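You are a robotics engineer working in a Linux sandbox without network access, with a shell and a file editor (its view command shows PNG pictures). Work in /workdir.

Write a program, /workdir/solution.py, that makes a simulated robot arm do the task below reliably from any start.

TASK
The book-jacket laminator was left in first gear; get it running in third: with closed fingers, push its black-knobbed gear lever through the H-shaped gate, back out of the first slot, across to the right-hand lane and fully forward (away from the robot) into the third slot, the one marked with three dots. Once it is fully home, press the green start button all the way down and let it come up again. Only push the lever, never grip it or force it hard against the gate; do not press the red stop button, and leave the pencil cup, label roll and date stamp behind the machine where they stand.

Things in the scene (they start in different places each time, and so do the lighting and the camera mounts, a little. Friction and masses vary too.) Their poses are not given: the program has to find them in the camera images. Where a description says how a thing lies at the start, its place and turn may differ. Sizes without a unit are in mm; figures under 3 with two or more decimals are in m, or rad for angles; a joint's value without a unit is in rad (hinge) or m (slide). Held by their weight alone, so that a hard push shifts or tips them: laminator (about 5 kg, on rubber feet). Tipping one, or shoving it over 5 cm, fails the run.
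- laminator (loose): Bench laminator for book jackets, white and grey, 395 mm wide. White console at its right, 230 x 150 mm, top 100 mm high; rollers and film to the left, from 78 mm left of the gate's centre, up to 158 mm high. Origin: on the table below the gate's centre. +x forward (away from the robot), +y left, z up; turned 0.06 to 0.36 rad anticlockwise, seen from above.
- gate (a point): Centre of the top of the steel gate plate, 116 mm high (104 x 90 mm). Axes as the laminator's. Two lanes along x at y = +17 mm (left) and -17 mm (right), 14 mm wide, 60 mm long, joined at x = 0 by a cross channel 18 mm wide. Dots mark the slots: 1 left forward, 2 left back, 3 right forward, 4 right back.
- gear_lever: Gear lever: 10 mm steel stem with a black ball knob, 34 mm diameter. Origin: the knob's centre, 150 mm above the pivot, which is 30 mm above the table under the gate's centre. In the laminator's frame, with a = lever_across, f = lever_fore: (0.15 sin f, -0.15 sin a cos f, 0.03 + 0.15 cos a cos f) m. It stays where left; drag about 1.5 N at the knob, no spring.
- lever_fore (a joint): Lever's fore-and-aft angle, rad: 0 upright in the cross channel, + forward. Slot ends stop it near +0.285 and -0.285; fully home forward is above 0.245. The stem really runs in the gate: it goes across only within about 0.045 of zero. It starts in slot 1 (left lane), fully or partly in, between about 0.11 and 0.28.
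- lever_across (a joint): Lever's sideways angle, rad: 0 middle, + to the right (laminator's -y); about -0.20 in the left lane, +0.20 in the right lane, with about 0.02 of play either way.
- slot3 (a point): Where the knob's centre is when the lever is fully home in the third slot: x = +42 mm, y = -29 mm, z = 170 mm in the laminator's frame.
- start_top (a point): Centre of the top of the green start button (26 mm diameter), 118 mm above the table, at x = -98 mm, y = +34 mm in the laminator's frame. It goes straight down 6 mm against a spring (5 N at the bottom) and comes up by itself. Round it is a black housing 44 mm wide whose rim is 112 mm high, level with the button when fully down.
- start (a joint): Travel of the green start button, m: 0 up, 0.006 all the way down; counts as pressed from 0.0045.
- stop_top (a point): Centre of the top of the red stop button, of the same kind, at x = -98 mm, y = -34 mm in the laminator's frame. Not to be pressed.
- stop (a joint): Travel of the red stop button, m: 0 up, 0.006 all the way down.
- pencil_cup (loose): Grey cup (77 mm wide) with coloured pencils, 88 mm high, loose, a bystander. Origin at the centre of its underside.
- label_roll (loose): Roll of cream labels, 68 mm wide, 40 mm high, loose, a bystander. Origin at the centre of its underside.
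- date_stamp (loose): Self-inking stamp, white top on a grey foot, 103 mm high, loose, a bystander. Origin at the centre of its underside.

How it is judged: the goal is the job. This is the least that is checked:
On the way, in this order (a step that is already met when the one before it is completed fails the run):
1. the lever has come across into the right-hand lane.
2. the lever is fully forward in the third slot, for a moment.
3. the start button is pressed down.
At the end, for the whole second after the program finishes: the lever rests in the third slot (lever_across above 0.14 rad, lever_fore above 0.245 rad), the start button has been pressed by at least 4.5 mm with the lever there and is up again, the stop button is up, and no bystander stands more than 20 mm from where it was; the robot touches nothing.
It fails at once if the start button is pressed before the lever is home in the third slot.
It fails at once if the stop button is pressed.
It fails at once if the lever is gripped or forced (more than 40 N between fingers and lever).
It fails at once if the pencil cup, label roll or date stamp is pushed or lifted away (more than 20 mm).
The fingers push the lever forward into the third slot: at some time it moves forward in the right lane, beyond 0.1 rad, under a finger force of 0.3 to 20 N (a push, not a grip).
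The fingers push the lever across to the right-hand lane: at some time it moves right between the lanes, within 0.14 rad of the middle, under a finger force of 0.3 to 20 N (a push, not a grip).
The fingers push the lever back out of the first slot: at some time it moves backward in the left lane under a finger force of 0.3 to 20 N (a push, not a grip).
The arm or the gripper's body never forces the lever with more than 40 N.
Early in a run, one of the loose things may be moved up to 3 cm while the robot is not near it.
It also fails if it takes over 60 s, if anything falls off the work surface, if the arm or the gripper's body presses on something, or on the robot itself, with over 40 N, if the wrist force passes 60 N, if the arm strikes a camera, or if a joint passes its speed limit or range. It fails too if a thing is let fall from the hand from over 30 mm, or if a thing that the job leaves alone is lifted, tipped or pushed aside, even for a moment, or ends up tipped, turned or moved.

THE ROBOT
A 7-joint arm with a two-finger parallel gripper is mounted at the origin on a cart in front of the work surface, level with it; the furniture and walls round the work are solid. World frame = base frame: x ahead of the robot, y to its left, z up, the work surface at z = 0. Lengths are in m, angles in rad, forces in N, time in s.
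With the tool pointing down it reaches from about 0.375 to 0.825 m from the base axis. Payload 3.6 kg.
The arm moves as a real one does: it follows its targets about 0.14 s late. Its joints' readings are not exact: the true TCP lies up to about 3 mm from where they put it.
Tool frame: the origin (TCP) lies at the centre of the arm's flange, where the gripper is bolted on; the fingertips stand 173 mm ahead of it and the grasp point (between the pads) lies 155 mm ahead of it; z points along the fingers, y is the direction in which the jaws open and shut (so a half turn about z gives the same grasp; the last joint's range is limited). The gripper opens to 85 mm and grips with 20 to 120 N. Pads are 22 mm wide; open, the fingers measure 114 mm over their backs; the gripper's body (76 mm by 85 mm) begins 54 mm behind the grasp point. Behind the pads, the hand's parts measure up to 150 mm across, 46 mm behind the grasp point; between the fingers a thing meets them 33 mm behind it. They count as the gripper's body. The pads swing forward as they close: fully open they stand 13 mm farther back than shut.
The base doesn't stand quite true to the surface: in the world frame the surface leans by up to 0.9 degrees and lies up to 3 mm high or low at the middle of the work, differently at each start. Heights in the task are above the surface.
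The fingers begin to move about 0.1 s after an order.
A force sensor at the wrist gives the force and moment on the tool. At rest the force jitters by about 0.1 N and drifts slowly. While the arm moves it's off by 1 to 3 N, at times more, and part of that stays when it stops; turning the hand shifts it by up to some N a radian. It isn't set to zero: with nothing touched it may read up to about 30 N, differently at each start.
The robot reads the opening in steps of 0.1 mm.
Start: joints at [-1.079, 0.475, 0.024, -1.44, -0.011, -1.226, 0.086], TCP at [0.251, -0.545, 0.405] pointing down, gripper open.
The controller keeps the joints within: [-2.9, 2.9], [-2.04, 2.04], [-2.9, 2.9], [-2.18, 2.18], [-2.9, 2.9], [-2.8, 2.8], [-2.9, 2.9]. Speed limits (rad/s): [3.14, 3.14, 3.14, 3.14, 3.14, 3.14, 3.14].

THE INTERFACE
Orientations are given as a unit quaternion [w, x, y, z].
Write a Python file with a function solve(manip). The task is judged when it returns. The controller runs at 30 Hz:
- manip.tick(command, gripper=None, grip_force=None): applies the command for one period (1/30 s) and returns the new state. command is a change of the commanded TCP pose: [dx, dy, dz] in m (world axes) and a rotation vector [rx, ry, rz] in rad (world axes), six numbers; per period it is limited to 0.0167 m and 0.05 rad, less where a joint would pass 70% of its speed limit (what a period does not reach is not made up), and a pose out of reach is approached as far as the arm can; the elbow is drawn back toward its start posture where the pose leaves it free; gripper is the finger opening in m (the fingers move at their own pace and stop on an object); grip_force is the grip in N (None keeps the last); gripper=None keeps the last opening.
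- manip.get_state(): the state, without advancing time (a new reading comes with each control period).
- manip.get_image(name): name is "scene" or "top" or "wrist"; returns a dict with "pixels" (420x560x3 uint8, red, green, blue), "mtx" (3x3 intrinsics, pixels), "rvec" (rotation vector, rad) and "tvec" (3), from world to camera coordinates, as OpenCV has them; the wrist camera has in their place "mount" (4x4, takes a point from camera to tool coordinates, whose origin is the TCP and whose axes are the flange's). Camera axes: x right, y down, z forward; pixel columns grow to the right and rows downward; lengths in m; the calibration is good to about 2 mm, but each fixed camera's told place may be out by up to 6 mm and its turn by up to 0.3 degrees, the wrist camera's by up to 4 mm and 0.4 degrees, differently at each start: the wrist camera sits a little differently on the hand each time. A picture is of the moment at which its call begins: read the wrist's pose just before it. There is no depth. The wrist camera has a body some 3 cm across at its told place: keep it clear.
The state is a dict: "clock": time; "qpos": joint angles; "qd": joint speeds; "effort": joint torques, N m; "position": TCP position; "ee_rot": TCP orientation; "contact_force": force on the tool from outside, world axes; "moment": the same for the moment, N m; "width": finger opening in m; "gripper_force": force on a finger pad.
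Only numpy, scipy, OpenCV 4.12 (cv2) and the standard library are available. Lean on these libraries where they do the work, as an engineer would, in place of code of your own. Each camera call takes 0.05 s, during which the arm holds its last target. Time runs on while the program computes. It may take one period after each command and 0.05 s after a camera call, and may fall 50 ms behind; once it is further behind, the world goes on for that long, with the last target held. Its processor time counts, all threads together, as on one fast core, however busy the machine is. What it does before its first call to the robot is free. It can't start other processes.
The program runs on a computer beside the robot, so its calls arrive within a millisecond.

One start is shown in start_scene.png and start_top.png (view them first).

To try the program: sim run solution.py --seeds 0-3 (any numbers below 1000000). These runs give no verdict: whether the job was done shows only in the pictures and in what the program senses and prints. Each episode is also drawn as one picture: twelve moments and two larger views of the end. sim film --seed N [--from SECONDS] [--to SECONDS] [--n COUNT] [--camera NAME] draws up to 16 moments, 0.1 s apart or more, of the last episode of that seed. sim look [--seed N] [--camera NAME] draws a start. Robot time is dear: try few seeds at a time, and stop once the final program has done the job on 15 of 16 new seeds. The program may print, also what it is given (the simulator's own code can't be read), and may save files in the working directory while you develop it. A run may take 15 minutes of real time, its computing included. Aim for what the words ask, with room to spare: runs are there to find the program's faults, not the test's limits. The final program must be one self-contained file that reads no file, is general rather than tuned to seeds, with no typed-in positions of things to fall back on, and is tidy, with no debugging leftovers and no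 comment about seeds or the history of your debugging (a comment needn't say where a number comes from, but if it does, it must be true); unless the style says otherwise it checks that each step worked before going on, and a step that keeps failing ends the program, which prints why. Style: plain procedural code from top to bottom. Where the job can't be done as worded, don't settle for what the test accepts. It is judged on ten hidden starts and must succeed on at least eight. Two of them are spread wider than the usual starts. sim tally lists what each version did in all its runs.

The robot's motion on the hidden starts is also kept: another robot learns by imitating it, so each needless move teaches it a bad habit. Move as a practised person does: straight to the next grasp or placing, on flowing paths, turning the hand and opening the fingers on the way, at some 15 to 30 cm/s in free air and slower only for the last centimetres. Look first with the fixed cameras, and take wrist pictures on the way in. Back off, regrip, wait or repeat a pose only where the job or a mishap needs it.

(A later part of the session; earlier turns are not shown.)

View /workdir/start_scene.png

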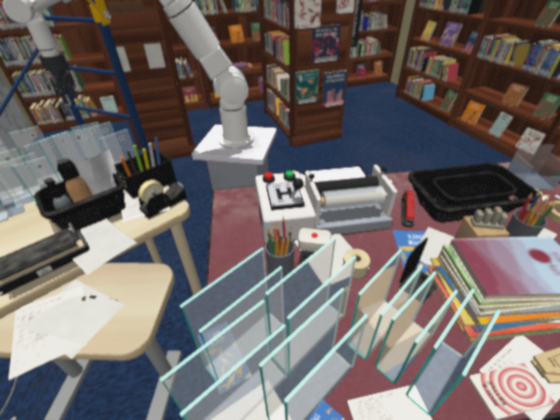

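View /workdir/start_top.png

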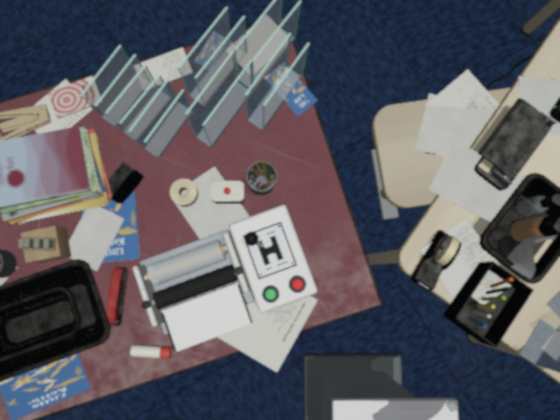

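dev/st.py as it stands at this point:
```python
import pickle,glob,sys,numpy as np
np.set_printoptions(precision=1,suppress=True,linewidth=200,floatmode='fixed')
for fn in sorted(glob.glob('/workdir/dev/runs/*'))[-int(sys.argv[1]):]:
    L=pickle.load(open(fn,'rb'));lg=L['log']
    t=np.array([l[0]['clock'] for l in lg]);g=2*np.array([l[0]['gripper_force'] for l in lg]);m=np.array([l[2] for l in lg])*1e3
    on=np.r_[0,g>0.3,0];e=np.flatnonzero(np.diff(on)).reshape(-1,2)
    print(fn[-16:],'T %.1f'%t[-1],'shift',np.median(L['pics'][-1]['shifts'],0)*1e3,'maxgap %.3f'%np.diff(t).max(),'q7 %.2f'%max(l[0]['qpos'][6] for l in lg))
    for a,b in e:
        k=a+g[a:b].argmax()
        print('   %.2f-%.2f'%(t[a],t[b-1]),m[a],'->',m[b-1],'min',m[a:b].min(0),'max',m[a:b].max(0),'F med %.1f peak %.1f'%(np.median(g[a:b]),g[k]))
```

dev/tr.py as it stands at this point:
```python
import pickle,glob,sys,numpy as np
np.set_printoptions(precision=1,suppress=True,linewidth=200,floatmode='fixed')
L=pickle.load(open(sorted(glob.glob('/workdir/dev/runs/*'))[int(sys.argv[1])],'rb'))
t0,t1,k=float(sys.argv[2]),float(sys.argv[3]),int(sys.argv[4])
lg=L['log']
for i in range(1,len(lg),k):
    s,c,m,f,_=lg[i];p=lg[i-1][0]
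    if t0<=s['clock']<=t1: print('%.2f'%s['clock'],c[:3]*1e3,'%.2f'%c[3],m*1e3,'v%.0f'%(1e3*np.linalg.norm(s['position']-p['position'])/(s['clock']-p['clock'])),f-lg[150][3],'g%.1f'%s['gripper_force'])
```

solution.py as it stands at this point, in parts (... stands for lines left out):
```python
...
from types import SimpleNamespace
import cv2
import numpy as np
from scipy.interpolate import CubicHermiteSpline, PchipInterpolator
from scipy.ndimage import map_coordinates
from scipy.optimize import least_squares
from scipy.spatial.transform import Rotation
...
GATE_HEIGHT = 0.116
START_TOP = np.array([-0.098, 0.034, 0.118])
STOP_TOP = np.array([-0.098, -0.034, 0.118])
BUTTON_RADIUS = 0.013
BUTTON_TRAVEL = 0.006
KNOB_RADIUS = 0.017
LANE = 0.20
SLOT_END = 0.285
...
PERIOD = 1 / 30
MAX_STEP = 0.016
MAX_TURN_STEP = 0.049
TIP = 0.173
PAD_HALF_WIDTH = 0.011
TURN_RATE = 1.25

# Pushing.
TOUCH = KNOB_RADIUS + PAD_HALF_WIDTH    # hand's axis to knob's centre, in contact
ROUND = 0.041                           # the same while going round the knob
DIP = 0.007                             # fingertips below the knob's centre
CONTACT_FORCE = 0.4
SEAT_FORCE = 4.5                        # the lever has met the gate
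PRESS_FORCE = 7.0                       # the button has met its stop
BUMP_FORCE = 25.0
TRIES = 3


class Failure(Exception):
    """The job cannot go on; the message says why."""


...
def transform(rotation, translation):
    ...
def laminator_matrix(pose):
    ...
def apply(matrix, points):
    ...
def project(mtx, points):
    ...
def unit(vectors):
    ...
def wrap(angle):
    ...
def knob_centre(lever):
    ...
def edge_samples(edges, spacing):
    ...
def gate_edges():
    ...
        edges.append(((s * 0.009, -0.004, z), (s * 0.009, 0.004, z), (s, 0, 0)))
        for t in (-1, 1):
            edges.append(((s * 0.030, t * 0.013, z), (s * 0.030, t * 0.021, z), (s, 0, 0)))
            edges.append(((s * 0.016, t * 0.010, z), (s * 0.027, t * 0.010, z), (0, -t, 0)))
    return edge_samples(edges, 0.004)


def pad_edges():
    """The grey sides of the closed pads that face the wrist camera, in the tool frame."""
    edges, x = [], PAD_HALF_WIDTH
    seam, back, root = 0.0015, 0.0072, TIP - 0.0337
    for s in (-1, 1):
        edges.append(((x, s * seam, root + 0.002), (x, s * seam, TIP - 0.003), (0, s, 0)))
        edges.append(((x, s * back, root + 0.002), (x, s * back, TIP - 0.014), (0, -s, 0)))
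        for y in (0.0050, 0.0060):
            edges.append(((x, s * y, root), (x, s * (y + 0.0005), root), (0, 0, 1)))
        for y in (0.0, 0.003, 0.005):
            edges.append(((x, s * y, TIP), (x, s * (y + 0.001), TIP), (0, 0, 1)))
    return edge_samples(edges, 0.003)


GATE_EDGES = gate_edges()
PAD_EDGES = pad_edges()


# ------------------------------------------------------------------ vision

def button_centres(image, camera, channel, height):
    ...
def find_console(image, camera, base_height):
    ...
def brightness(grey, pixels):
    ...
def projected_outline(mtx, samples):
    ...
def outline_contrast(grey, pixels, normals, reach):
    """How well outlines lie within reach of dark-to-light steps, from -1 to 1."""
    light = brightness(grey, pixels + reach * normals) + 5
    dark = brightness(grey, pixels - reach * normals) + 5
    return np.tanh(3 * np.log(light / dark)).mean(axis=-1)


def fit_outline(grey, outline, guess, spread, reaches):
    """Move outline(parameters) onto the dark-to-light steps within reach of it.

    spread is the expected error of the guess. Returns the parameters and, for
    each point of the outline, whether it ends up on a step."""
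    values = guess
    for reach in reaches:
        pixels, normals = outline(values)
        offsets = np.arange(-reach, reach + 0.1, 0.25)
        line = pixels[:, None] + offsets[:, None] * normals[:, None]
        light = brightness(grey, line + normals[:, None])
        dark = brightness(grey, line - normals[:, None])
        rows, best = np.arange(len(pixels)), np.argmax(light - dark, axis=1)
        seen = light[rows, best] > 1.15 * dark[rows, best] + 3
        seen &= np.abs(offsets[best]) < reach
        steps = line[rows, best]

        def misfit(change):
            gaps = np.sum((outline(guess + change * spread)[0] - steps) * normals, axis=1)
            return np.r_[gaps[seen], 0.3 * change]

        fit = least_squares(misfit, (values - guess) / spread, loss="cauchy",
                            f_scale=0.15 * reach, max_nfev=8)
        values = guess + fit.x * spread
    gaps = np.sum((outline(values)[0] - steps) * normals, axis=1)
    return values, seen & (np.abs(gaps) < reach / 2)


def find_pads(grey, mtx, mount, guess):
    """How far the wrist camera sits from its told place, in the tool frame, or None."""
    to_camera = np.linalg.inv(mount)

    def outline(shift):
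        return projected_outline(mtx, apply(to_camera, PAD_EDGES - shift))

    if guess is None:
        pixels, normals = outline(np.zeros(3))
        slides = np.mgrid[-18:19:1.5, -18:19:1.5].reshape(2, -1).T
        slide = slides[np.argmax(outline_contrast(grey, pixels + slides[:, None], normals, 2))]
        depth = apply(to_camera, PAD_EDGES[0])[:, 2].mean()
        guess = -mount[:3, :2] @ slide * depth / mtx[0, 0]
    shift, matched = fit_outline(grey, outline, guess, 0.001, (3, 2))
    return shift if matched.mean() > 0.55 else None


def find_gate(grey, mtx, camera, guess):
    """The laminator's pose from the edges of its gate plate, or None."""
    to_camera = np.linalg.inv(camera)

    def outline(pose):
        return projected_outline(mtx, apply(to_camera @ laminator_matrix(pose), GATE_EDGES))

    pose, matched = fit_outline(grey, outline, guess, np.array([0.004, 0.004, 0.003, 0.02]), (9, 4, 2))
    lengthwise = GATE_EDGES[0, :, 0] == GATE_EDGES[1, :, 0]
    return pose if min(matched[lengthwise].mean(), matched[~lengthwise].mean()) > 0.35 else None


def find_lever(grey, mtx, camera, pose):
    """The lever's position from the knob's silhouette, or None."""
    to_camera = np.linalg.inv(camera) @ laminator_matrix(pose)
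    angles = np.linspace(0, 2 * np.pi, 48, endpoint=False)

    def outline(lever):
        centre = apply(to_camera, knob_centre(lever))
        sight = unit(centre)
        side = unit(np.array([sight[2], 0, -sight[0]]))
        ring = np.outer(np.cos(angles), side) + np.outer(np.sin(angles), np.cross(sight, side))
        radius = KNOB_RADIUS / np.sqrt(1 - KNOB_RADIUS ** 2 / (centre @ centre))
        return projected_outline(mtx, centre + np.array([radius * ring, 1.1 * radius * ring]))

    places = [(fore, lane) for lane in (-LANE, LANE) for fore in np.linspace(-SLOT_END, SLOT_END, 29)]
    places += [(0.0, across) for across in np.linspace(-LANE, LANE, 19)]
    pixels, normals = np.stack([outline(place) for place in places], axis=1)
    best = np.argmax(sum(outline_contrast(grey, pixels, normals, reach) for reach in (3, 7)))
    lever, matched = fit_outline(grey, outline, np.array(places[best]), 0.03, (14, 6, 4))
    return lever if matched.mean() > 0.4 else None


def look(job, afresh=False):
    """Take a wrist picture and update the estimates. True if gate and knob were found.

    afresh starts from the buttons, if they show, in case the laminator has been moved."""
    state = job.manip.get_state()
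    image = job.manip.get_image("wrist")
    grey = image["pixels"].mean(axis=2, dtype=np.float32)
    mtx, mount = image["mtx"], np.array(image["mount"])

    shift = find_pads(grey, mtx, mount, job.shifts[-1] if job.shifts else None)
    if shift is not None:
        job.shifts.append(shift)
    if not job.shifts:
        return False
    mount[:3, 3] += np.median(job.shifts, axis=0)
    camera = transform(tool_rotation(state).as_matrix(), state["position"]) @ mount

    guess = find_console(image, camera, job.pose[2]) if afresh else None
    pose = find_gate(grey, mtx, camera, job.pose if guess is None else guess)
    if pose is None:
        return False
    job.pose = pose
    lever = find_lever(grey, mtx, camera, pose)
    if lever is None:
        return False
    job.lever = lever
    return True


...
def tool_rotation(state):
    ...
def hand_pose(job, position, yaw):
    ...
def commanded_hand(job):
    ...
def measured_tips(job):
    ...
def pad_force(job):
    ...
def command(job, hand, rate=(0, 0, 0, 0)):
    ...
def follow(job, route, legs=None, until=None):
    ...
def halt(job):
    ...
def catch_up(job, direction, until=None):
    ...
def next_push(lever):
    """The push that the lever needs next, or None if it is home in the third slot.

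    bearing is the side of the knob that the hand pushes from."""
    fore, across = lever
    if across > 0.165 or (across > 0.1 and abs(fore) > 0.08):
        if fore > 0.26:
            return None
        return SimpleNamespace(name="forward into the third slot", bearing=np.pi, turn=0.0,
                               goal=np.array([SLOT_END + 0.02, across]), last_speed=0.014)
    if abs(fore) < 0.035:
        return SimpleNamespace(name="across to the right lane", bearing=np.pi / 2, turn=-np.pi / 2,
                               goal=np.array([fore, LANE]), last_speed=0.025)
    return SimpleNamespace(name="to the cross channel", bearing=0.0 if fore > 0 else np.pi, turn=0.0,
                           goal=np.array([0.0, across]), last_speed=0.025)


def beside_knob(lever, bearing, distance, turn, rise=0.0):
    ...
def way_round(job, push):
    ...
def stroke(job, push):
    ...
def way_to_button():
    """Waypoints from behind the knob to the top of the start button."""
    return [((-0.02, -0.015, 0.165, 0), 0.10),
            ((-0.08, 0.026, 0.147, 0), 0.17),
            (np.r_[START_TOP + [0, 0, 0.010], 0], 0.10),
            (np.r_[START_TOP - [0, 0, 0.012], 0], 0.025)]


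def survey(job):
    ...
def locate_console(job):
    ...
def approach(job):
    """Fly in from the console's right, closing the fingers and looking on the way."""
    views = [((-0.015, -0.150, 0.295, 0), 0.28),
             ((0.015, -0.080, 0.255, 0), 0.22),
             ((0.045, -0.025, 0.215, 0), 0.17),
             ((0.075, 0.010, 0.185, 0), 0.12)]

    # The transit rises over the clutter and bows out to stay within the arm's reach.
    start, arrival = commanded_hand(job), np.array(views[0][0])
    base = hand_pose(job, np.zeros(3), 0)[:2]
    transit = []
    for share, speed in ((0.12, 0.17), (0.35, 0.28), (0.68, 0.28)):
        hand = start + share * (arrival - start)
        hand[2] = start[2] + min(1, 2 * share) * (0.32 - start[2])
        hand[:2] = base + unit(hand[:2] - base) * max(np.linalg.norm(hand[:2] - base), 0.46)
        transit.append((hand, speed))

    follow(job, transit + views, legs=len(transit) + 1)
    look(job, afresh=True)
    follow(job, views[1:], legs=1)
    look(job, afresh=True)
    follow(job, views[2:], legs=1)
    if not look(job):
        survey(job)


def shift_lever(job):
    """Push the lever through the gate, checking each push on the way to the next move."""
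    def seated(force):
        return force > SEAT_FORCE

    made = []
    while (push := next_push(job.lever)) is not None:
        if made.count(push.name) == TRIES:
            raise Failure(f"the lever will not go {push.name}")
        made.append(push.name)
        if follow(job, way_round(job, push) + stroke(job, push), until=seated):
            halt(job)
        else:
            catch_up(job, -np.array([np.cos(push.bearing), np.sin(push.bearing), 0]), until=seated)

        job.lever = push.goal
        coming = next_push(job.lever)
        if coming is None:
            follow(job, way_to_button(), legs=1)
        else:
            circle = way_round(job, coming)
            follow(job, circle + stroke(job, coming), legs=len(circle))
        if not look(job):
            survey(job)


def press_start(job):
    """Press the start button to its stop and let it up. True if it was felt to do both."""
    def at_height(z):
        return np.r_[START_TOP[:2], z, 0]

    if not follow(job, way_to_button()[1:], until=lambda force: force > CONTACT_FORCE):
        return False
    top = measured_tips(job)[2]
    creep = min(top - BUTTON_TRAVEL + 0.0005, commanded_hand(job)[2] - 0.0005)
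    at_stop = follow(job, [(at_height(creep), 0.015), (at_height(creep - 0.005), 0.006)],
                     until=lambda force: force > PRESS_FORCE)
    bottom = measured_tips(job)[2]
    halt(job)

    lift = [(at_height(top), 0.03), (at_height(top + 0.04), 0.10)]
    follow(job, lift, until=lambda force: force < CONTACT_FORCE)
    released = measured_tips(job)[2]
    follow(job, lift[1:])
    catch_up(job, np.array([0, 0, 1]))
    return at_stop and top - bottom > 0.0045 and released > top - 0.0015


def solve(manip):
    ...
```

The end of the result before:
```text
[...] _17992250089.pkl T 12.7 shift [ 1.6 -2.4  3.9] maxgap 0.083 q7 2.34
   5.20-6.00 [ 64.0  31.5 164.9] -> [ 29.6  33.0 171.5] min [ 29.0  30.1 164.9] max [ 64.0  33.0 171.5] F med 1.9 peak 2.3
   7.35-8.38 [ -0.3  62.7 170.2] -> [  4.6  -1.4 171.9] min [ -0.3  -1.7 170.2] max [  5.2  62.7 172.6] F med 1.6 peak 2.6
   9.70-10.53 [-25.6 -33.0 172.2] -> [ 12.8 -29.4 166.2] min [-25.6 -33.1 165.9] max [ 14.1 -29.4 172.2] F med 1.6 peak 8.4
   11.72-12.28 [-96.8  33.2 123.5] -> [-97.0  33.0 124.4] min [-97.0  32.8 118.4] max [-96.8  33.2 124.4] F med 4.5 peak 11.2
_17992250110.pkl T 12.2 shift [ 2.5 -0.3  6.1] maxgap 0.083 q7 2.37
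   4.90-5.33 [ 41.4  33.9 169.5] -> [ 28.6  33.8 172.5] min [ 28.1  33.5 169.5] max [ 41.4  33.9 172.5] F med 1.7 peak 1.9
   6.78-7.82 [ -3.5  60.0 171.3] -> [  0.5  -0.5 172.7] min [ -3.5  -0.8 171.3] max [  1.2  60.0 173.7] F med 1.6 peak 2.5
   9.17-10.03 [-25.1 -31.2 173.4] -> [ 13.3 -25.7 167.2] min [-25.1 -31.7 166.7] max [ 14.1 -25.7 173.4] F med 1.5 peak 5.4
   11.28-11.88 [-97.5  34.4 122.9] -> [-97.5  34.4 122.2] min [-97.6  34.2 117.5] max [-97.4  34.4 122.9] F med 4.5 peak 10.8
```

```bash
cd /workdir; cat > dev/ov.py <<'E'
import sys;sys.path.insert(0,'/workdir')
import cv2,numpy as np,pickle,glob,time
import solution as S
from types import SimpleNamespace as N
np.set_printoptions(precision=4,suppress=True,linewidth=200)
def replay(fn,draw=False,verbose=True):
    L=pickle.load(open(fn,'rb'));top=L['pics'][0]['im']
    job=N(pose=S.find_console(top,np.linalg.inv(S.transform(cv2.Rodrigues(top['rvec'])[0],top['tvec'])),0),shifts=[],lever=None)
    f0=S.fit_outline;out=[];res=[]
    for i,p in enumerate(L['pics'][1:]):
        im=cv2.resize(p['im']['pixels'][:,:,::-1],None,fx=1.5,fy=1.5,interpolation=cv2.INTER_CUBIC);sh=[]
        def f(g,o,*a):
            r=f0(g,o,*a);sh.append(round(float(r[1].mean()),2))
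            for u,m in zip(o(r[0])[0],r[1]): cv2.circle(im,tuple(np.round((u+.5)*1.5-.5).astype(int).tolist()),1,(0,255,0) if m else (0,0,255),-1)
            return r
        S.fit_outline=f
        job.manip=N(get_state=lambda:p['state'],get_image=lambda n:p['im'])
        t=time.process_time();ok=S.look(job,i<2);t=time.process_time()-t
        if verbose:print(ok,job.pose,None if job.lever is None else job.lever.round(3),(job.shifts[-1]*1e3).round(1) if job.shifts else None,sh,'%.3f'%t)
        out.append(im);res.append((ok,job.pose.copy(),job.lever,sh))
    S.fit_outline=f0
    if draw: cv2.imwrite('/workdir/dev/m.png',np.vstack([np.hstack(out[i:i+2]) for i in (0,2,4)]))
    return L,job,res
if __name__=='__main__':
    replay(glob.glob('/workdir/dev/runs/*%s.pkl'%sys.argv[1])[0],True)
E
python3 dev/ov.py 0110; python3 -c "
import cv2,numpy as np,pickle,glob
rows=[]
for fn in sorted(glob.glob('dev/runs/*')):
  L=pickle.load(open(fn,'rb'))
  rows.append(np.vstack([cv2.resize((255*(L['pics'][i]['im']['pixels'][235:315,290:360,::-1]/255.)**.6).astype(np.uint8),None,fx=5,fy=5,interpolation=cv2.INTER_CUBIC) for i in (2,4)]))
cv2.imwrite('dev/w.png',np.hstack(rows))"
```

View /workdir/dev/m.png

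View /workdir/dev/w.png

```text
True [ 0.4842  0.3048  0.0045 -0.1581] [-0.001  0.199] [ 5.7 -1.4  0.1] [0.6, 0.72, 0.52] 0.071
True [ 0.4859  0.3034  0.0024 -0.1662] [ 0.102 -0.219] [ 2.5 -0.3  6.1] [0.79, 0.69, 0.58] 0.068
True [ 0.4855  0.303  -0.0007 -0.1653] [ 0.1   -0.218] [ 2.4 -0.3  6.2] [0.85, 0.47, 0.52] 0.059
True [ 0.4846  0.3026 -0.0011 -0.161 ] [ 0.005 -0.234] [ 2.3 -0.2  6.4] [0.94, 0.57, 0.44] 0.037
True [ 0.4833  0.3029 -0.0018 -0.147 ] [0.015 0.19 ] [ 2.5 -0.3  6. ] [0.94, 0.6, 0.77] 0.033
True [ 0.4838  0.3031 -0.0005 -0.1571] [0.282 0.194] [ 2.9 -0.4  5. ] [0.88, 0.5, 0.46] 0.039
```

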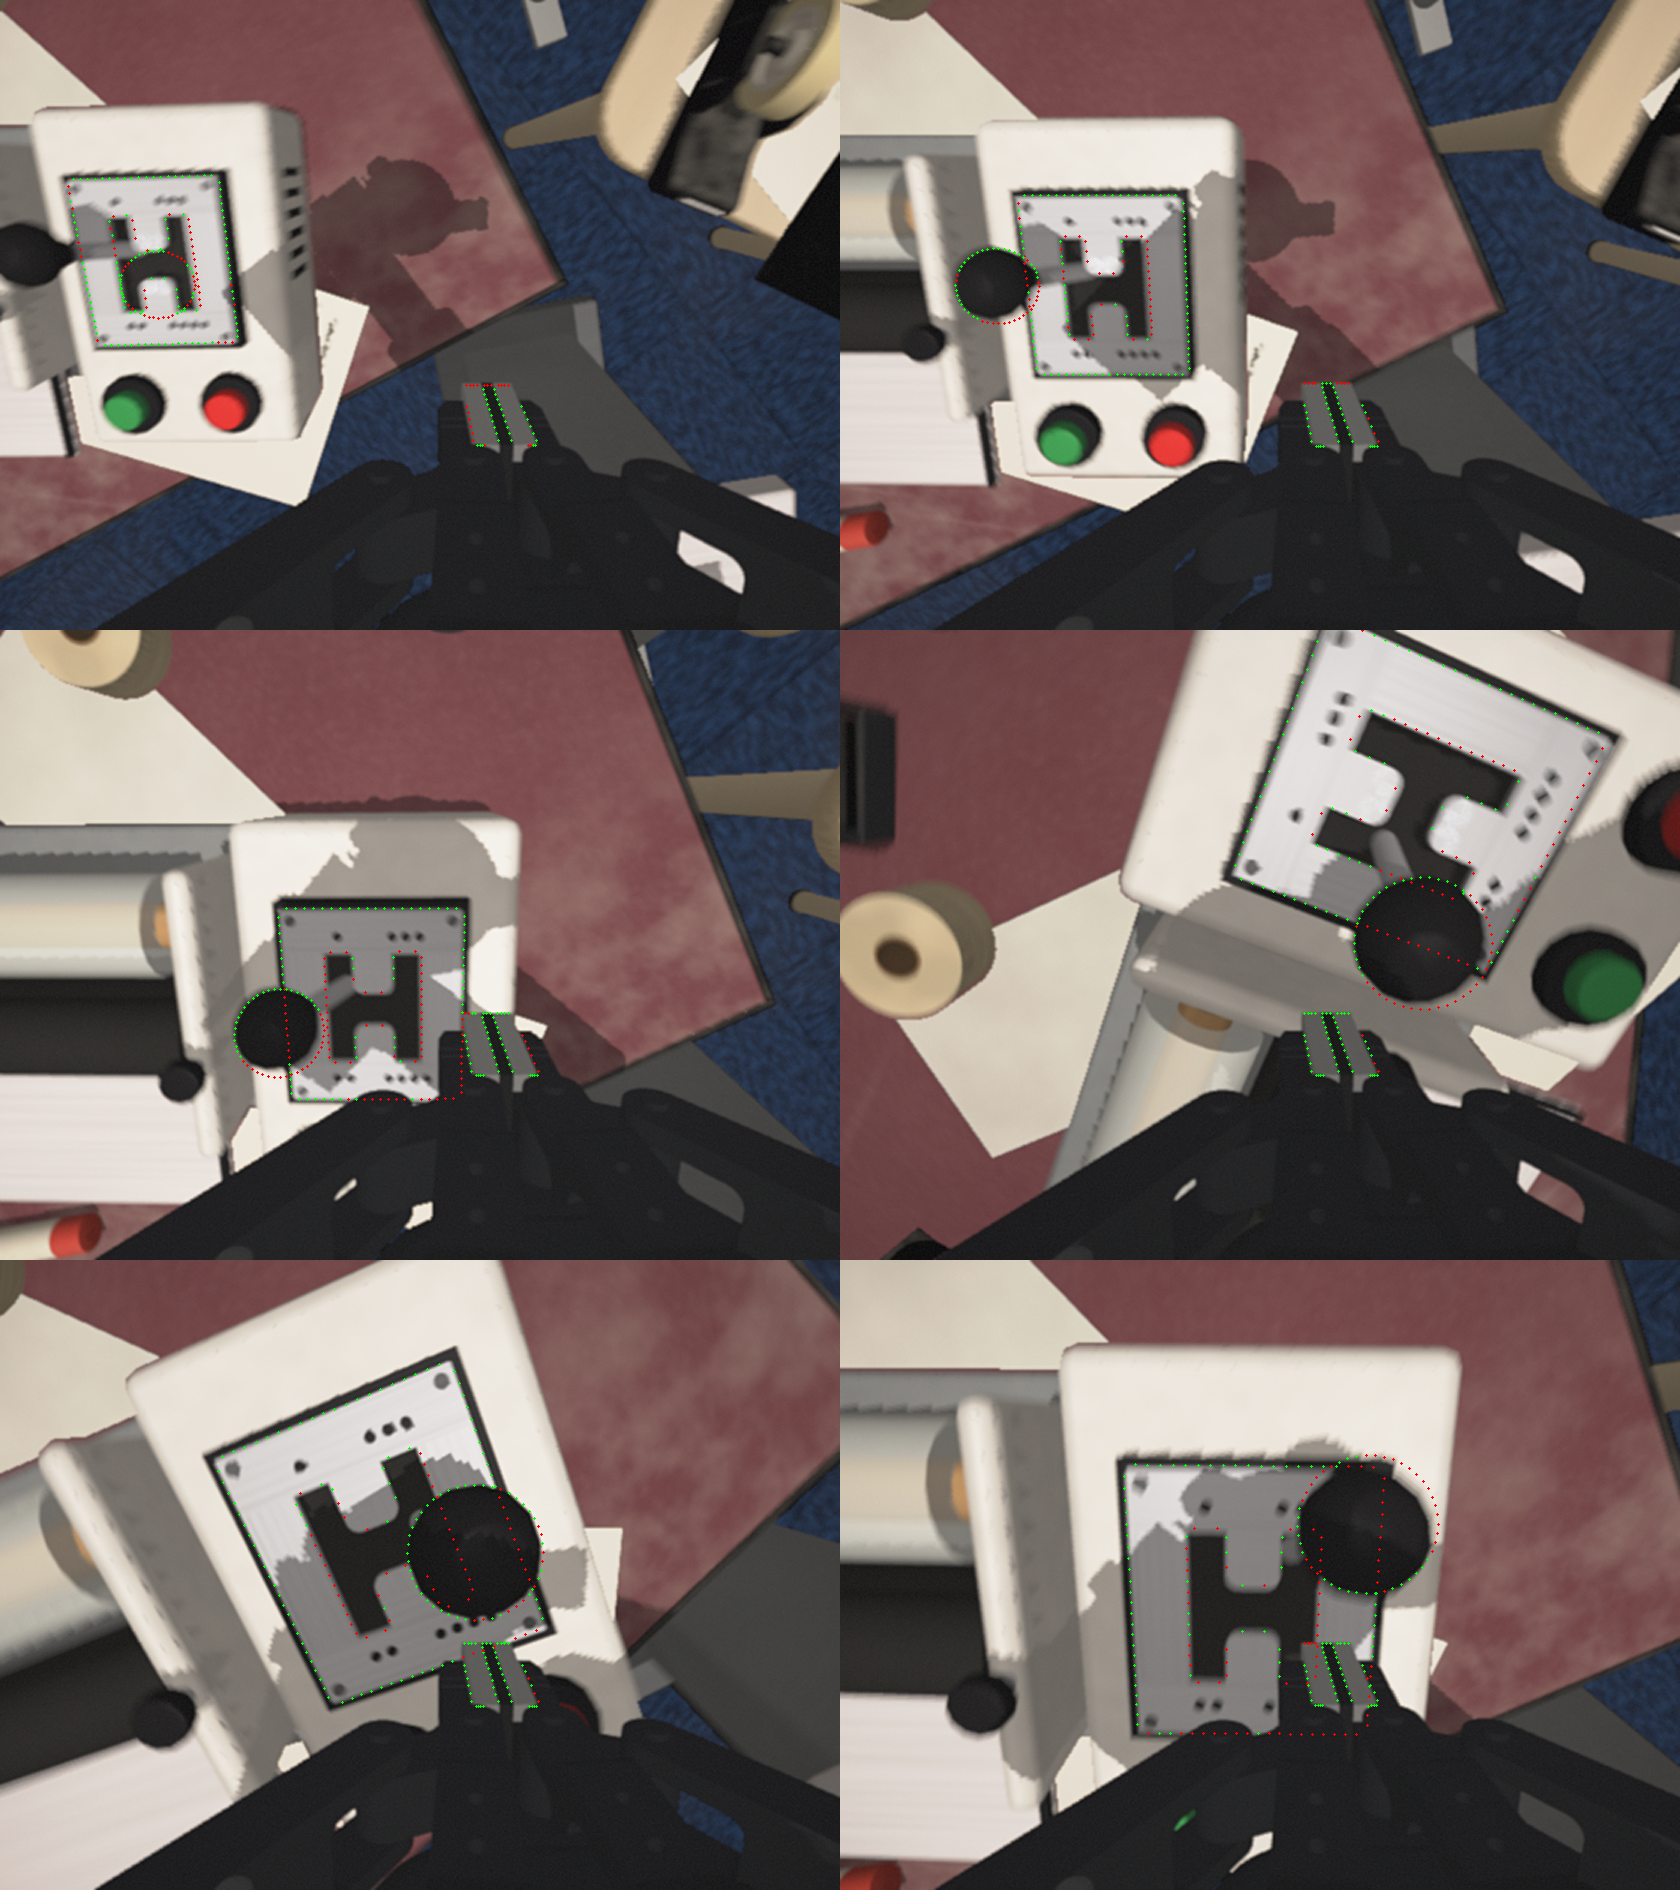

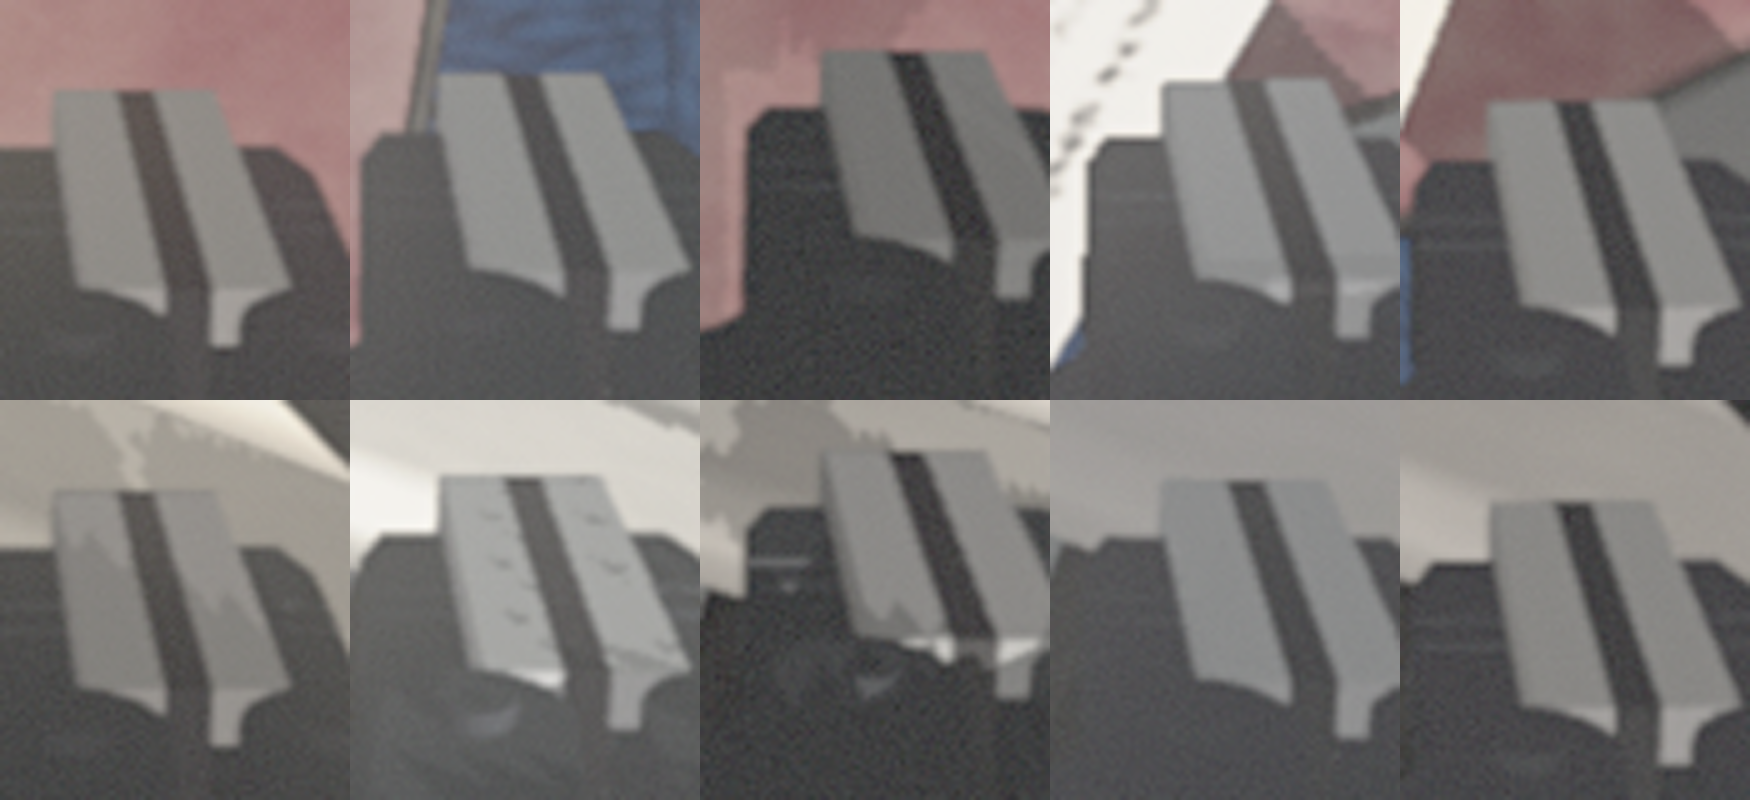

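```bash
cd /workdir; python3 - <<'E'
s=open('solution.py').read()
a=s.index("def fit_outline"); b=s.index("def find_gate")
s=s[:a]+'''def fit_outline(grey, outline, guess, spread, reaches):
    """Move outline(parameters) onto the dark-to-light steps within reach of it.

    spread is the expected error of the guess. Blur makes light areas bleed into
    dark ones, so a common offset of all steps is fitted too. Returns the
    parameters and, for each point of the outline, whether it ends up on a step."""
    unknowns = np.zeros(len(guess) + 1)

    def placed(unknowns):
        pixels, normals = outline(guess + unknowns[:-1] * spread)
        return pixels + unknowns[-1] * normals, normals

    for reach in reaches:
        pixels, normals = placed(unknowns)
        offsets = np.arange(-reach, reach + 0.1, 0.25)
        line = pixels[:, None] + offsets[:, None] * normals[:, None]
        light = brightness(grey, line + normals[:, None])
        dark = brightness(grey, line - normals[:, None])
        rows, best = np.arange(len(pixels)), np.argmax(light - dark, axis=1)
        seen = (light[rows, best] > 1.15 * dark[rows, best] + 3) & (np.abs(offsets[best]) < reach)
        steps = line[rows, best]

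        def gaps(unknowns):
            return np.sum((placed(unknowns)[0] - steps) * normals, axis=1)

        unknowns = least_squares(lambda trial: np.r_[gaps(trial)[seen], 0.5 * trial], unknowns,
                                 loss="soft_l1", f_scale=0.1 * reach, max_nfev=6).x
    return guess + unknowns[:-1] * spread, seen & (np.abs(gaps(unknowns)) < reach / 2)


def find_pads(grey, mtx, mount):
    """How far the wrist camera sits from its told place along the tool's x and y, or None."""
    to_camera = np.linalg.inv(mount)

    def outline(shift):
        return projected_outline(mtx, apply(to_camera, PAD_EDGES - np.r_[shift, 0]))

    shifts = np.mgrid[-0.008:0.008:23j, -0.008:0.008:27j].reshape(2, -1).T
    shifted = PAD_EDGES[:, None] - np.c_[shifts, np.zeros(len(shifts))][:, None]
    best = np.argmax(outline_contrast(grey, *projected_outline(mtx, apply(to_camera, shifted)), 2))
    shift, matched = fit_outline(grey, outline, shifts[best], 0.001, (2.5,))
    return shift if matched.mean() > 0.6 else None


'''+s[b:]
s=s.replace("find_pads(grey, mtx, mount, job.shifts[-1] if job.shifts else None)","find_pads(grey, mtx, mount)").replace("mount[:3, 3] += np.median","mount[:2, 3] += np.median")
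a=s.index("def pad_edges"); b=s.index("GATE_EDGES = ")
s=s[:a]+'''def pad_edges(x=0.0095, tip=0.1705, root=0.1385, seam=0.0015, back=0.0072):
    """The grey sides of the closed pads that the wrist camera sees, in the tool frame."""
    edges = []
    for s in (-1, 1):
        edges.append(((x, s * seam, root + 0.002), (x, s * seam, tip - 0.003), (0, s, 0)))
        edges.append(((x, s * back, root + 0.002), (x, s * back, tip - 0.014), (0, -s, 0)))
        edges.append(((x, s * 0.0052, root), (x, s * 0.0062, root), (0, 0, 1)))
        for y in (0.0003, 0.003, 0.005):
            edges.append(((x, s * y, tip), (x, s * (y + 0.0005), tip), (0, 0, 1)))
    return edge_samples(edges, 0.003)


'''+s[b:]
open('solution.py','w').write(s)
E
cat > dev/cal.py <<'E'
import sys;sys.path.insert(0,'/workdir/dev')
from ov import *
def resid(fn,verbose=False):
    L,job,res=replay(fn,verbose=verbose);lg=L['log']
    t=np.array([l[0]['clock'] for l in lg]);g=2*np.array([l[0]['gripper_force'] for l in lg]);P=np.array([l[0]['position'] for l in lg])-[0,0,S.TIP]
    e=np.flatnonzero(np.diff(np.r_[0,g>0.3,0])).reshape(-1,2)
    if len(e)!=4 or len(res)!=6: return np.full(8,np.nan)
    loc=lambda k,i:S.apply(np.linalg.inv(S.laminator_matrix(res[i][1])),P[e[k][0]:e[k][1]])
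    K=lambda i:S.knob_centre(res[i][2])
    poses=np.array([r[1] for r in res[2:]])
    return 1e3*np.array([loc(0,2)[:,0].min()-.028-K(3)[0],loc(1,3)[:,1].min()-.028-K(4)[1],loc(2,4)[:,0].max()+.028-K(5)[0],loc(3,5)[:,2].min()-.112,res[5][2][0],K(3)[0]-K(4)[0],*np.median(job.shifts,0)])
if __name__=='__main__':
    np.set_printoptions(precision=4)
    r=np.array([resid(fn,len(sys.argv)>1) for fn in sorted(glob.glob('/workdir/dev/runs/*'))])
    np.set_printoptions(precision=1);print(r);print(np.nanmean(r,0),np.nanstd(r,0))
E
OMP_NUM_THREADS=1 python3 dev/cal.py v
```

```text
True [0.4771 0.3556 0.0003 0.7165] [ 0.187 -0.219] [2.1 2.2] [0.7, 0.9, 0.65] 0.043
True [0.4793 0.3552 0.0031 0.7146] [ 0.185 -0.213] [2.1 2.2] [0.7, 0.91, 0.92] 0.041
True [0.4799 0.3558 0.0021 0.7043] [ 0.18  -0.215] [1.6 2.2] [0.91, 0.42, 0.75] 0.032
True [0.481  0.3567 0.0031 0.7157] [ 0.009 -0.214] [1.5 2.2] [0.77, 0.86, 0.88] 0.034
True [0.4796 0.3562 0.0021 0.716 ] [0.01  0.198] [2.1 2.2] [0.7, 0.77, 0.79] 0.032
True [0.4799 0.356  0.0022 0.7159] [0.288 0.199] [2.5 2. ] [0.73, 0.64, 0.9] 0.032
True [ 0.5006  0.2053 -0.0017  0.4616] [ 0.23  -0.229] [ 1.1 -1.1] [0.61, 0.85, 0.5] 0.040
True [0.5023 0.2034 0.0017 0.4598] [ 0.226 -0.215] [ 1.2 -1.1] [0.61, 0.91, 0.94] 0.039
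True [0.5035 0.2031 0.0024 0.4565] [ 0.224 -0.215] [ 0.2 -0.8] [0.75, 0.7, 0.92] 0.034
True [0.5054 0.2031 0.0033 0.4572] [ 0.002 -0.212] [-0.  -0.9] [0.82, 0.79, 0.75] 0.034
True [0.5033 0.2032 0.0017 0.4605] [0.001 0.195] [ 0.3 -0.8] [0.7, 0.78, 0.88] 0.034
True [0.5036 0.2029 0.0028 0.4578] [0.281 0.196] [ 0.6 -0.9] [0.8, 0.66, 0.83] 0.034
True [ 0.5103  0.356  -0.0033  0.6921] [ 0.113 -0.215] [-2.3 -3.4] [0.77, 0.94, 0.88] 0.040
True [ 0.5107  0.3553 -0.003   0.6871] [ 0.111 -0.216] [-2.1 -3.4] [0.75, 0.89, 0.9] 0.040
True [ 0.5115  0.3553 -0.0005  0.6809] [ 0.11  -0.213] [-2.1 -3.4] [0.77, 0.65, 1.0] 0.033
True [0.5122 0.3569 0.0014 0.6846] [-0.006 -0.21 ] [-2.1 -3.4] [0.75, 0.81, 0.92] 0.035
True [ 0.5116  0.3562 -0.0001  0.6874] [-0.009  0.192] [-1.8 -3.4] [0.75, 0.81, 0.92] 0.033
True [ 0.5116  0.3557 -0.0002  0.6879] [0.276 0.197] [-1.9 -3.5] [0.7, 0.61, 0.94] 0.034
False [ 0.4564  0.3638  0.     -0.0433] None None [0.55] 0.011
False [ 0.4564  0.3638  0.     -0.0433] None None [0.55] 0.010
True [ 0.454   0.3601  0.0026 -0.0325] [ 0.267 -0.225] [ 0.7 -2.6] [0.8, 0.74, 0.98] 0.032
True [ 0.4549  0.3601  0.0053 -0.0372] [ 0.029 -0.225] [ 0.6 -2.6] [0.61, 0.79, 0.83] 0.033
True [ 0.4539  0.3606  0.0028 -0.0355] [0.025 0.205] [ 0.6 -2.6] [0.7, 0.78, 0.83] 0.033
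True [ 0.4539  0.3605  0.0028 -0.0366] [0.283 0.207] [ 0.6 -2.6] [0.59, 0.61, 0.81] 0.033
True [ 0.4822  0.3085 -0.0003 -0.1618] [-0.002  0.202] [ 4.1 -1.2] [0.61, 0.6, 0.54] 0.039
True [ 0.4849  0.3064 -0.0003 -0.1651] [ 0.111 -0.238] [ 3.9 -1.4] [0.61, 0.84, 0.83] 0.039
True [ 0.4854  0.3043  0.0008 -0.163 ] [ 0.107 -0.233] [ 4.  -1.2] [0.61, 0.71, 0.94] 0.035
True [ 0.4854  0.3015  0.0047 -0.1673] [ 0.015 -0.23 ] [ 2.3 -0.9] [0.91, 0.65, 0.94] 0.047
True [ 0.4848  0.3033  0.0021 -0.147 ] [0.015 0.191] [ 2.4 -0.9] [0.91, 0.74, 0.94] 0.046
True [ 0.4847  0.304   0.0035 -0.1567] [0.275 0.195] [ 4.  -1.2] [0.61, 0.61, 0.58] 0.043
[[ -0.4  -1.    1.5   4.5 287.6  -0.1   2.1   2.2]
 [  0.2  -1.    1.7   2.2 281.2   0.2   0.4  -0.9]
 [  0.7  -2.    2.1   2.7 276.1   0.5  -2.1  -3.4]
 [ -1.6  -0.2   1.1   4.3 283.5   0.6   0.6  -2.6]
 [ -1.8   0.5  -0.1   1.5 275.5  -0.    3.9  -1.2]]
[ -0.6  -0.7   1.2   3.  280.8   0.2   1.   -1.2] [1.  0.9 0.7 1.2 4.6 0.3 2.  1.9]
```

```bash
cd /workdir; cat > dev/pad.py <<'E'
import sys;sys.path.insert(0,'/workdir/dev')
from ov import *
import itertools
Ls=[pickle.load(open(f,'rb')) for f in sorted(glob.glob('/workdir/dev/runs/*'))]
G=[[(p['im']['pixels'].mean(2,dtype=np.float32),p['im']['mtx'],p['im']['mount']) for p in L['pics'][1:]] for L in Ls]
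f0=S.fit_outline;last=[]
def f(*a):
    r=f0(*a);last.append((*r[0],r[1].mean()));return r
S.fit_outline=f
np.set_printoptions(precision=2)
for (x,tip),L,back,seam in itertools.product([(.0095,.1705),(.011,.168)],[.031,.0325,.0335,.0345],[.0072,.0076],[.0014]):
    S.PAD_EDGES=S.pad_edges(x,tip,tip-L,seam,back);last.clear()
    for g in G:
        for a in g:S.find_pads(*a)
    r=np.array(last).reshape(len(G),6,3)*[1e3,1e3,1]
    print(x,tip,L,back,'share',r[...,2].mean().round(2),r[...,2].min().round(2),'sdx',r[...,0].std(1),'x',np.median(r[...,0],1))
E
OMP_NUM_THREADS=1 python3 dev/pad.py
```

```text
0.0095 0.1705 0.031 0.0072 share 0.7 0.57 sdx [0.6  0.66 0.59 0.67 0.95] x [ 1.71  0.35 -2.09  0.78  3.6 ]
0.0095 0.1705 0.031 0.0076 share 0.72 0.59 sdx [0.65 0.69 0.6  0.84 1.04] x [ 1.72  0.36 -2.07  0.83  3.62]
0.0095 0.1705 0.0325 0.0072 share 0.73 0.61 sdx [0.24 0.33 0.12 0.11 0.55] x [ 1.93  0.37 -1.95  0.8   2.79]
0.0095 0.1705 0.0325 0.0076 share 0.76 0.66 sdx [0.18 0.34 0.08 0.16 0.65] x [ 2.    0.44 -2.01  0.85  3.22]
0.0095 0.1705 0.0335 0.0072 share 0.77 0.5 sdx [0.03 0.17 0.08 0.07 0.28] x [ 1.77  0.36 -1.92  0.83  2.71]
0.0095 0.1705 0.0335 0.0076 share 0.78 0.61 sdx [0.06 0.44 0.08 0.06 0.26] x [ 1.84  0.32 -1.97  0.89  2.76]
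0.0095 0.1705 0.0345 0.0072 share 0.79 0.52 sdx [0.13 0.65 0.12 0.04 0.08] x [ 1.52  0.22 -2.21  0.68  2.57]
0.0095 0.1705 0.0345 0.0076 share 0.77 0.52 sdx [0.13 0.77 0.13 0.04 0.08] x [ 1.62  0.25 -2.22  0.74  2.59]
0.011 0.168 0.031 0.0072 share 0.73 0.59 sdx [0.4  0.51 0.35 0.67 0.81] x [ 2.66  1.04 -1.52  1.25  3.02]
0.011 0.168 0.031 0.0076 share 0.71 0.59 sdx [0.51 0.52 0.32 0.68 0.83] x [ 2.63  1.09 -1.49  1.28  2.98]
0.011 0.168 0.0325 0.0072 share 0.78 0.61 sdx [0.09 0.15 0.13 0.15 0.29] x [ 2.24  0.87 -1.57  1.49  3.16]
0.011 0.168 0.0325 0.0076 share 0.73 0.59 sdx [0.17 0.16 0.1  0.26 0.34] x [ 2.16  0.86 -1.57  1.26  3.12]
0.011 0.168 0.0335 0.0072 share 0.84 0.61 sdx [0.07 0.13 0.08 0.06 0.04] x [ 2.07  0.7  -1.71  1.24  3.13]
0.011 0.168 0.0335 0.0076 share 0.75 0.57 sdx [0.11 0.13 0.09 0.06 0.05] x [ 2.14  0.71 -1.79  1.26  3.04]
0.011 0.168 0.0345 0.0072 share 0.79 0.52 sdx [0.25 0.67 0.15 0.08 0.11] x [ 1.73  0.54 -1.73  1.    2.94]
0.011 0.168 0.0345 0.0076 share 0.73 0.58 sdx [0.27 0.64 0.17 0.08 0.07] x [ 1.64  0.68 -1.78  1.    2.88]
```

```bash
cd /workdir; python3 - <<'E'
s=open('solution.py').read()
def rep(a,b):
    global s
    assert a in s,a
    s=s.replace(a,b)
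rep('''def pad_edges(x=0.0095, tip=0.1705, root=0.1385, seam=0.0015, back=0.0072):
    """The grey sides of the closed pads that the wrist camera sees, in the tool frame."""
    edges = []
''','''def pad_edges():
    """The grey sides of the closed pads as the wrist camera sees them, in the tool frame."""
    x, tip, root, seam, back = PAD_HALF_WIDTH, 0.168, 0.1345, 0.0014, 0.0072
    edges = []
''')
rep("shift if matched.mean() > 0.6","shift if matched.mean() > 0.55")
rep("lever if matched.mean() > 0.4","lever if matched.mean() > 0.5")
rep('''    if not job.shifts:
        return False
    mount[:2, 3] += np.median(job.shifts, axis=0)
''','''    if job.shifts:
        mount[:2, 3] += np.median(job.shifts, axis=0)
''')
a=s.index("# Pushing."); b=s.index("TRIES = 3")
s=s[:a]+'''# Pushing.
TOUCH = KNOB_RADIUS + PAD_HALF_WIDTH - 0.001    # hand's axis to knob's centre while pushing
ROUND = 0.041                                   # the same while going round the knob
DIP = 0.006                                     # fingertips below the knob's centre
CONTACT_FORCE = 0.4
SEAT_FORCE = 4.5                                # the lever has met the gate
PRESS_FORCE = 7.0                               # the button has met its stop
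BUMP_FORCE = 25.0
'''+s[b:]
rep("abs(fore) < 0.035","abs(fore) < 0.032")
rep("[0, 0, 0.010], 0], 0.10)","[0, 0, 0.012], 0], 0.10)")
rep("((-0.08, 0.026, 0.147, 0)","((-0.08, 0.026, 0.148, 0)")
rep("top - bottom > 0.0045 and released > top - 0.0015","top - bottom > BUTTON_TRAVEL / 2 and released > top - 0.0015")
a=s.index("def shift_lever"); b=s.index("def press_start")
s=s[:a]+'''def push_lever(job, push):
    """Make one push, yielding to the gate. Returns where the hand should have left the lever."""
    def seated(force):
        return force > SEAT_FORCE

    direction = -np.array([np.cos(push.bearing), np.sin(push.bearing), 0])
    if follow(job, way_round(job, push) + stroke(job, push), until=seated):
        halt(job)
    else:
        catch_up(job, direction, until=seated)
    start, goal = knob_centre(job.lever) @ direction, knob_centre(push.goal) @ direction
    share = (measured_tips(job) @ direction + TOUCH - start) / (goal - start)
    return job.lever + np.clip(share, 0, 1) * (push.goal - job.lever)


def shift_lever(job):
    """Push the lever through the gate, checking each push on the way to the next move."""
    made = []
    while (push := next_push(job.lever)) is not None:
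        if made.count(push.name) == TRIES:
            raise Failure(f"the lever will not go {push.name}")
        made.append(push.name)
        job.lever = push_lever(job, push)

        coming = next_push(job.lever)
        if coming is None:
            follow(job, way_to_button(), legs=1)
        else:
            circle = way_round(job, coming)
            follow(job, circle + stroke(job, coming), legs=len(circle))
        if not look(job):
            survey(job)


'''+s[b:]
rep('''    views = [((-0.015''','''    # Three viewpoints, and a last point that heads the hand for the front of the knob.
    views = [((-0.015''')
open('solution.py','w').write(s)
E
OMP_NUM_THREADS=1 python3 dev/cal.py
cat > dev/fault.py <<'E'

_push, _look2, _press = push_lever, look, press_start
_n = dict(push=0, look=0, press=0)
def push_lever(job, push):
    _n['push'] += 1
    print('PUSH', push.name, round(push.bearing, 2))
    if _n['push'] == 1:
        true = push.goal.copy(); push.goal = true + [-0.075, 0]; _push(job, push); return true
    if _n['push'] == 3:
        true = push.goal.copy(); push.goal = true + [0, -0.12]; _push(job, push); return true
    if _n['push'] == 5:
        true = push.goal.copy(); push.goal = true + [-0.10, 0]; _push(job, push); return true
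    return _push(job, push)
def look(job, *a, **k):
    _n['look'] += 1
    r = _look2(job, *a, **k)
    return r and _n['look'] not in (3, 6)
def press_start(job):
    _n['press'] += 1
    r = _press(job); print('PRESS', r)
    return r and _n['press'] > 1
E
cat solution.py dev/tail.py dev/fault.py > dev/faulty.py; sim run dev/faulty.py --seeds 15; python3 dev/st.py 1
```

```text
[[ -0.5  -0.6   1.7   4.6 287.4  -0.    2.1   2.8]
 [  0.6  -0.8   1.5   2.2 281.3   0.2   0.7  -0.3]
 [  0.3  -1.4   2.    2.8 276.1   0.5  -1.7  -2.8]
 [ -2.    0.6   0.7   4.3 283.5   0.6   1.2  -2. ]
 [ -0.9  -0.    1.    1.6 275.2   0.    3.1  -0.4]]
[ -0.5  -0.4   1.4   3.1 280.7   0.2   1.1  -0.6] [0.9 0.7 0.5 1.2 4.6 0.2 1.6 1.9]
seed 15: ran (30.68 s)
  peaks (forces smoothed over 0.04 s; joint_speed as a share of its limit): {'wrist_N': 10.55, 'joint_speed': 0.55}
  printed:
    look 2.88 True [ 0.507   0.2825 -0.0114  0.039 ] [ 0.138 -0.23 ] [0.8 3.3] [0.91, 0.52, 0.67]
    look 3.30 True [ 0.5083  0.2771 -0.0052  0.0343] [ 0.137 -0.214] [0.6 3.3] [1.0, 0.73, 0.79]
    look 3.72 True [ 0.5099  0.2757 -0.0032  0.0385] [ 0.134 -0.208] [0.9 3.3] [1.0, 0.7, 0.96]
    look 4.63 True [ 0.508   0.2734 -0.0007  0.0377] [ 0.136 -0.206] [0.6 3.3] [0.98, 0.93, 0.98]
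    PUSH to the cross channel 0.0
    look 8.15 True [ 0.5099  0.2738 -0.0003  0.0306] [-0.097 -0.202] [0.6 3.5] [0.85, 0.74, 0.81]
    PUSH to the cross channel 3.14
    look 11.20 True [ 0.5105  0.2735 -0.0005  0.0253] [-0.015 -0.202] [0.7 3.5] [0.8, 0.79, 0.77]
    look 12.72 True [ 0.5077  0.2732 -0.0012  0.053 ] [-0.015 -0.209] [0.7 3.3] [0.96, 0.9, 0.88]
    PUSH across to the right lane 1.57
    look 16.67 True [ 0.5097  0.2741 -0.0006  0.0536] [-0.012  0.101] [0.9 3.3] [1.0, 0.86, 0.62]
    PUSH across to the right lane 1.57
    look 19.38 True [ 0.5097  0.2741 -0.0004  0.054 ] [-0.013  0.211] [0.9 3.3] [1.0, 0.84, 0.79]
    PUSH forward into the third slot 3.14
    look 21.10 True [ 0.5097  0.2744 -0.      0.0391] [0.171 0.194] [0.9 3.3] [1.0, 0.64, 0.56]
    PUSH forward into the third slot 3.14
    look 22.58 True [ 0.5088  0.2751 -0.0011  0.0398] [0.273 0.205] [0.9 3.3] [1.0, 0.65, 0.65]
    PRESS True
    look 26.40 True [ 0.5091  0.2735 -0.001   0.0387] [0.283 0.211] [0.7 3.3] [0.91, 0.91, 0.94]
    PRESS True
    Done: the lever is in third and the start button has been pressed.
    /workdir/dev/runs/r_17992252107.pkl
seed 15 drawn, picture: /workdir/pics/film_8_15.png
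1 run
_17992252107.pkl T 29.4 shift [0.7 3.3] maxgap 0.083 q7 2.13
   6.45-7.15 [ 48.0  28.8 170.7] -> [ 13.6  29.3 174.7] min [ 13.1  28.3 170.7] max [ 48.0  29.6 174.7] F med 1.8 peak 2.0
   9.60-10.23 [-42.8  27.6 175.2] -> [-30.8  28.2 174.7] min [-42.8  27.6 174.6] max [-30.1  29.7 175.3] F med 1.9 peak 2.5
   14.90-15.87 [ -5.1  58.8 174.1] -> [-14.1  11.7 176.5] min [-14.1  11.7 173.7] max [ -4.8  58.8 177.4] F med 1.7 peak 2.4
   17.98-18.42 [ -7.2  12.7 178.1] -> [ -5.4  -3.3 174.2] min [ -7.2  -3.7 174.2] max [ -4.7  12.7 178.1] F med 1.5 peak 1.9
   19.83-20.97 [-30.3 -37.2 174.9] -> [ -0.6 -31.3 171.2] min [-30.3 -37.2 171.2] max [ -0.1 -31.3 174.9] F med 1.4 peak 2.1
   21.72-22.32 [  0.8 -29.3 172.0] -> [ 13.0 -30.2 169.3] min [  0.8 -30.2 168.3] max [ 14.1 -29.3 172.0] F med 1.6 peak 6.4
   23.80-24.53 [-101.2   32.2  119.9] -> [-102.1   31.8  120.2] min [-102.4   31.5  114.2] max [-101.2   32.2  120.2] F med 4.1 peak 11.7
   28.25-29.02 [-101.2   32.3  119.9] -> [-102.3   31.8  120.0] min [-102.5   31.5  114.2] max [-101.2   32.3  120.0] F med 4.1 peak 10.6
```

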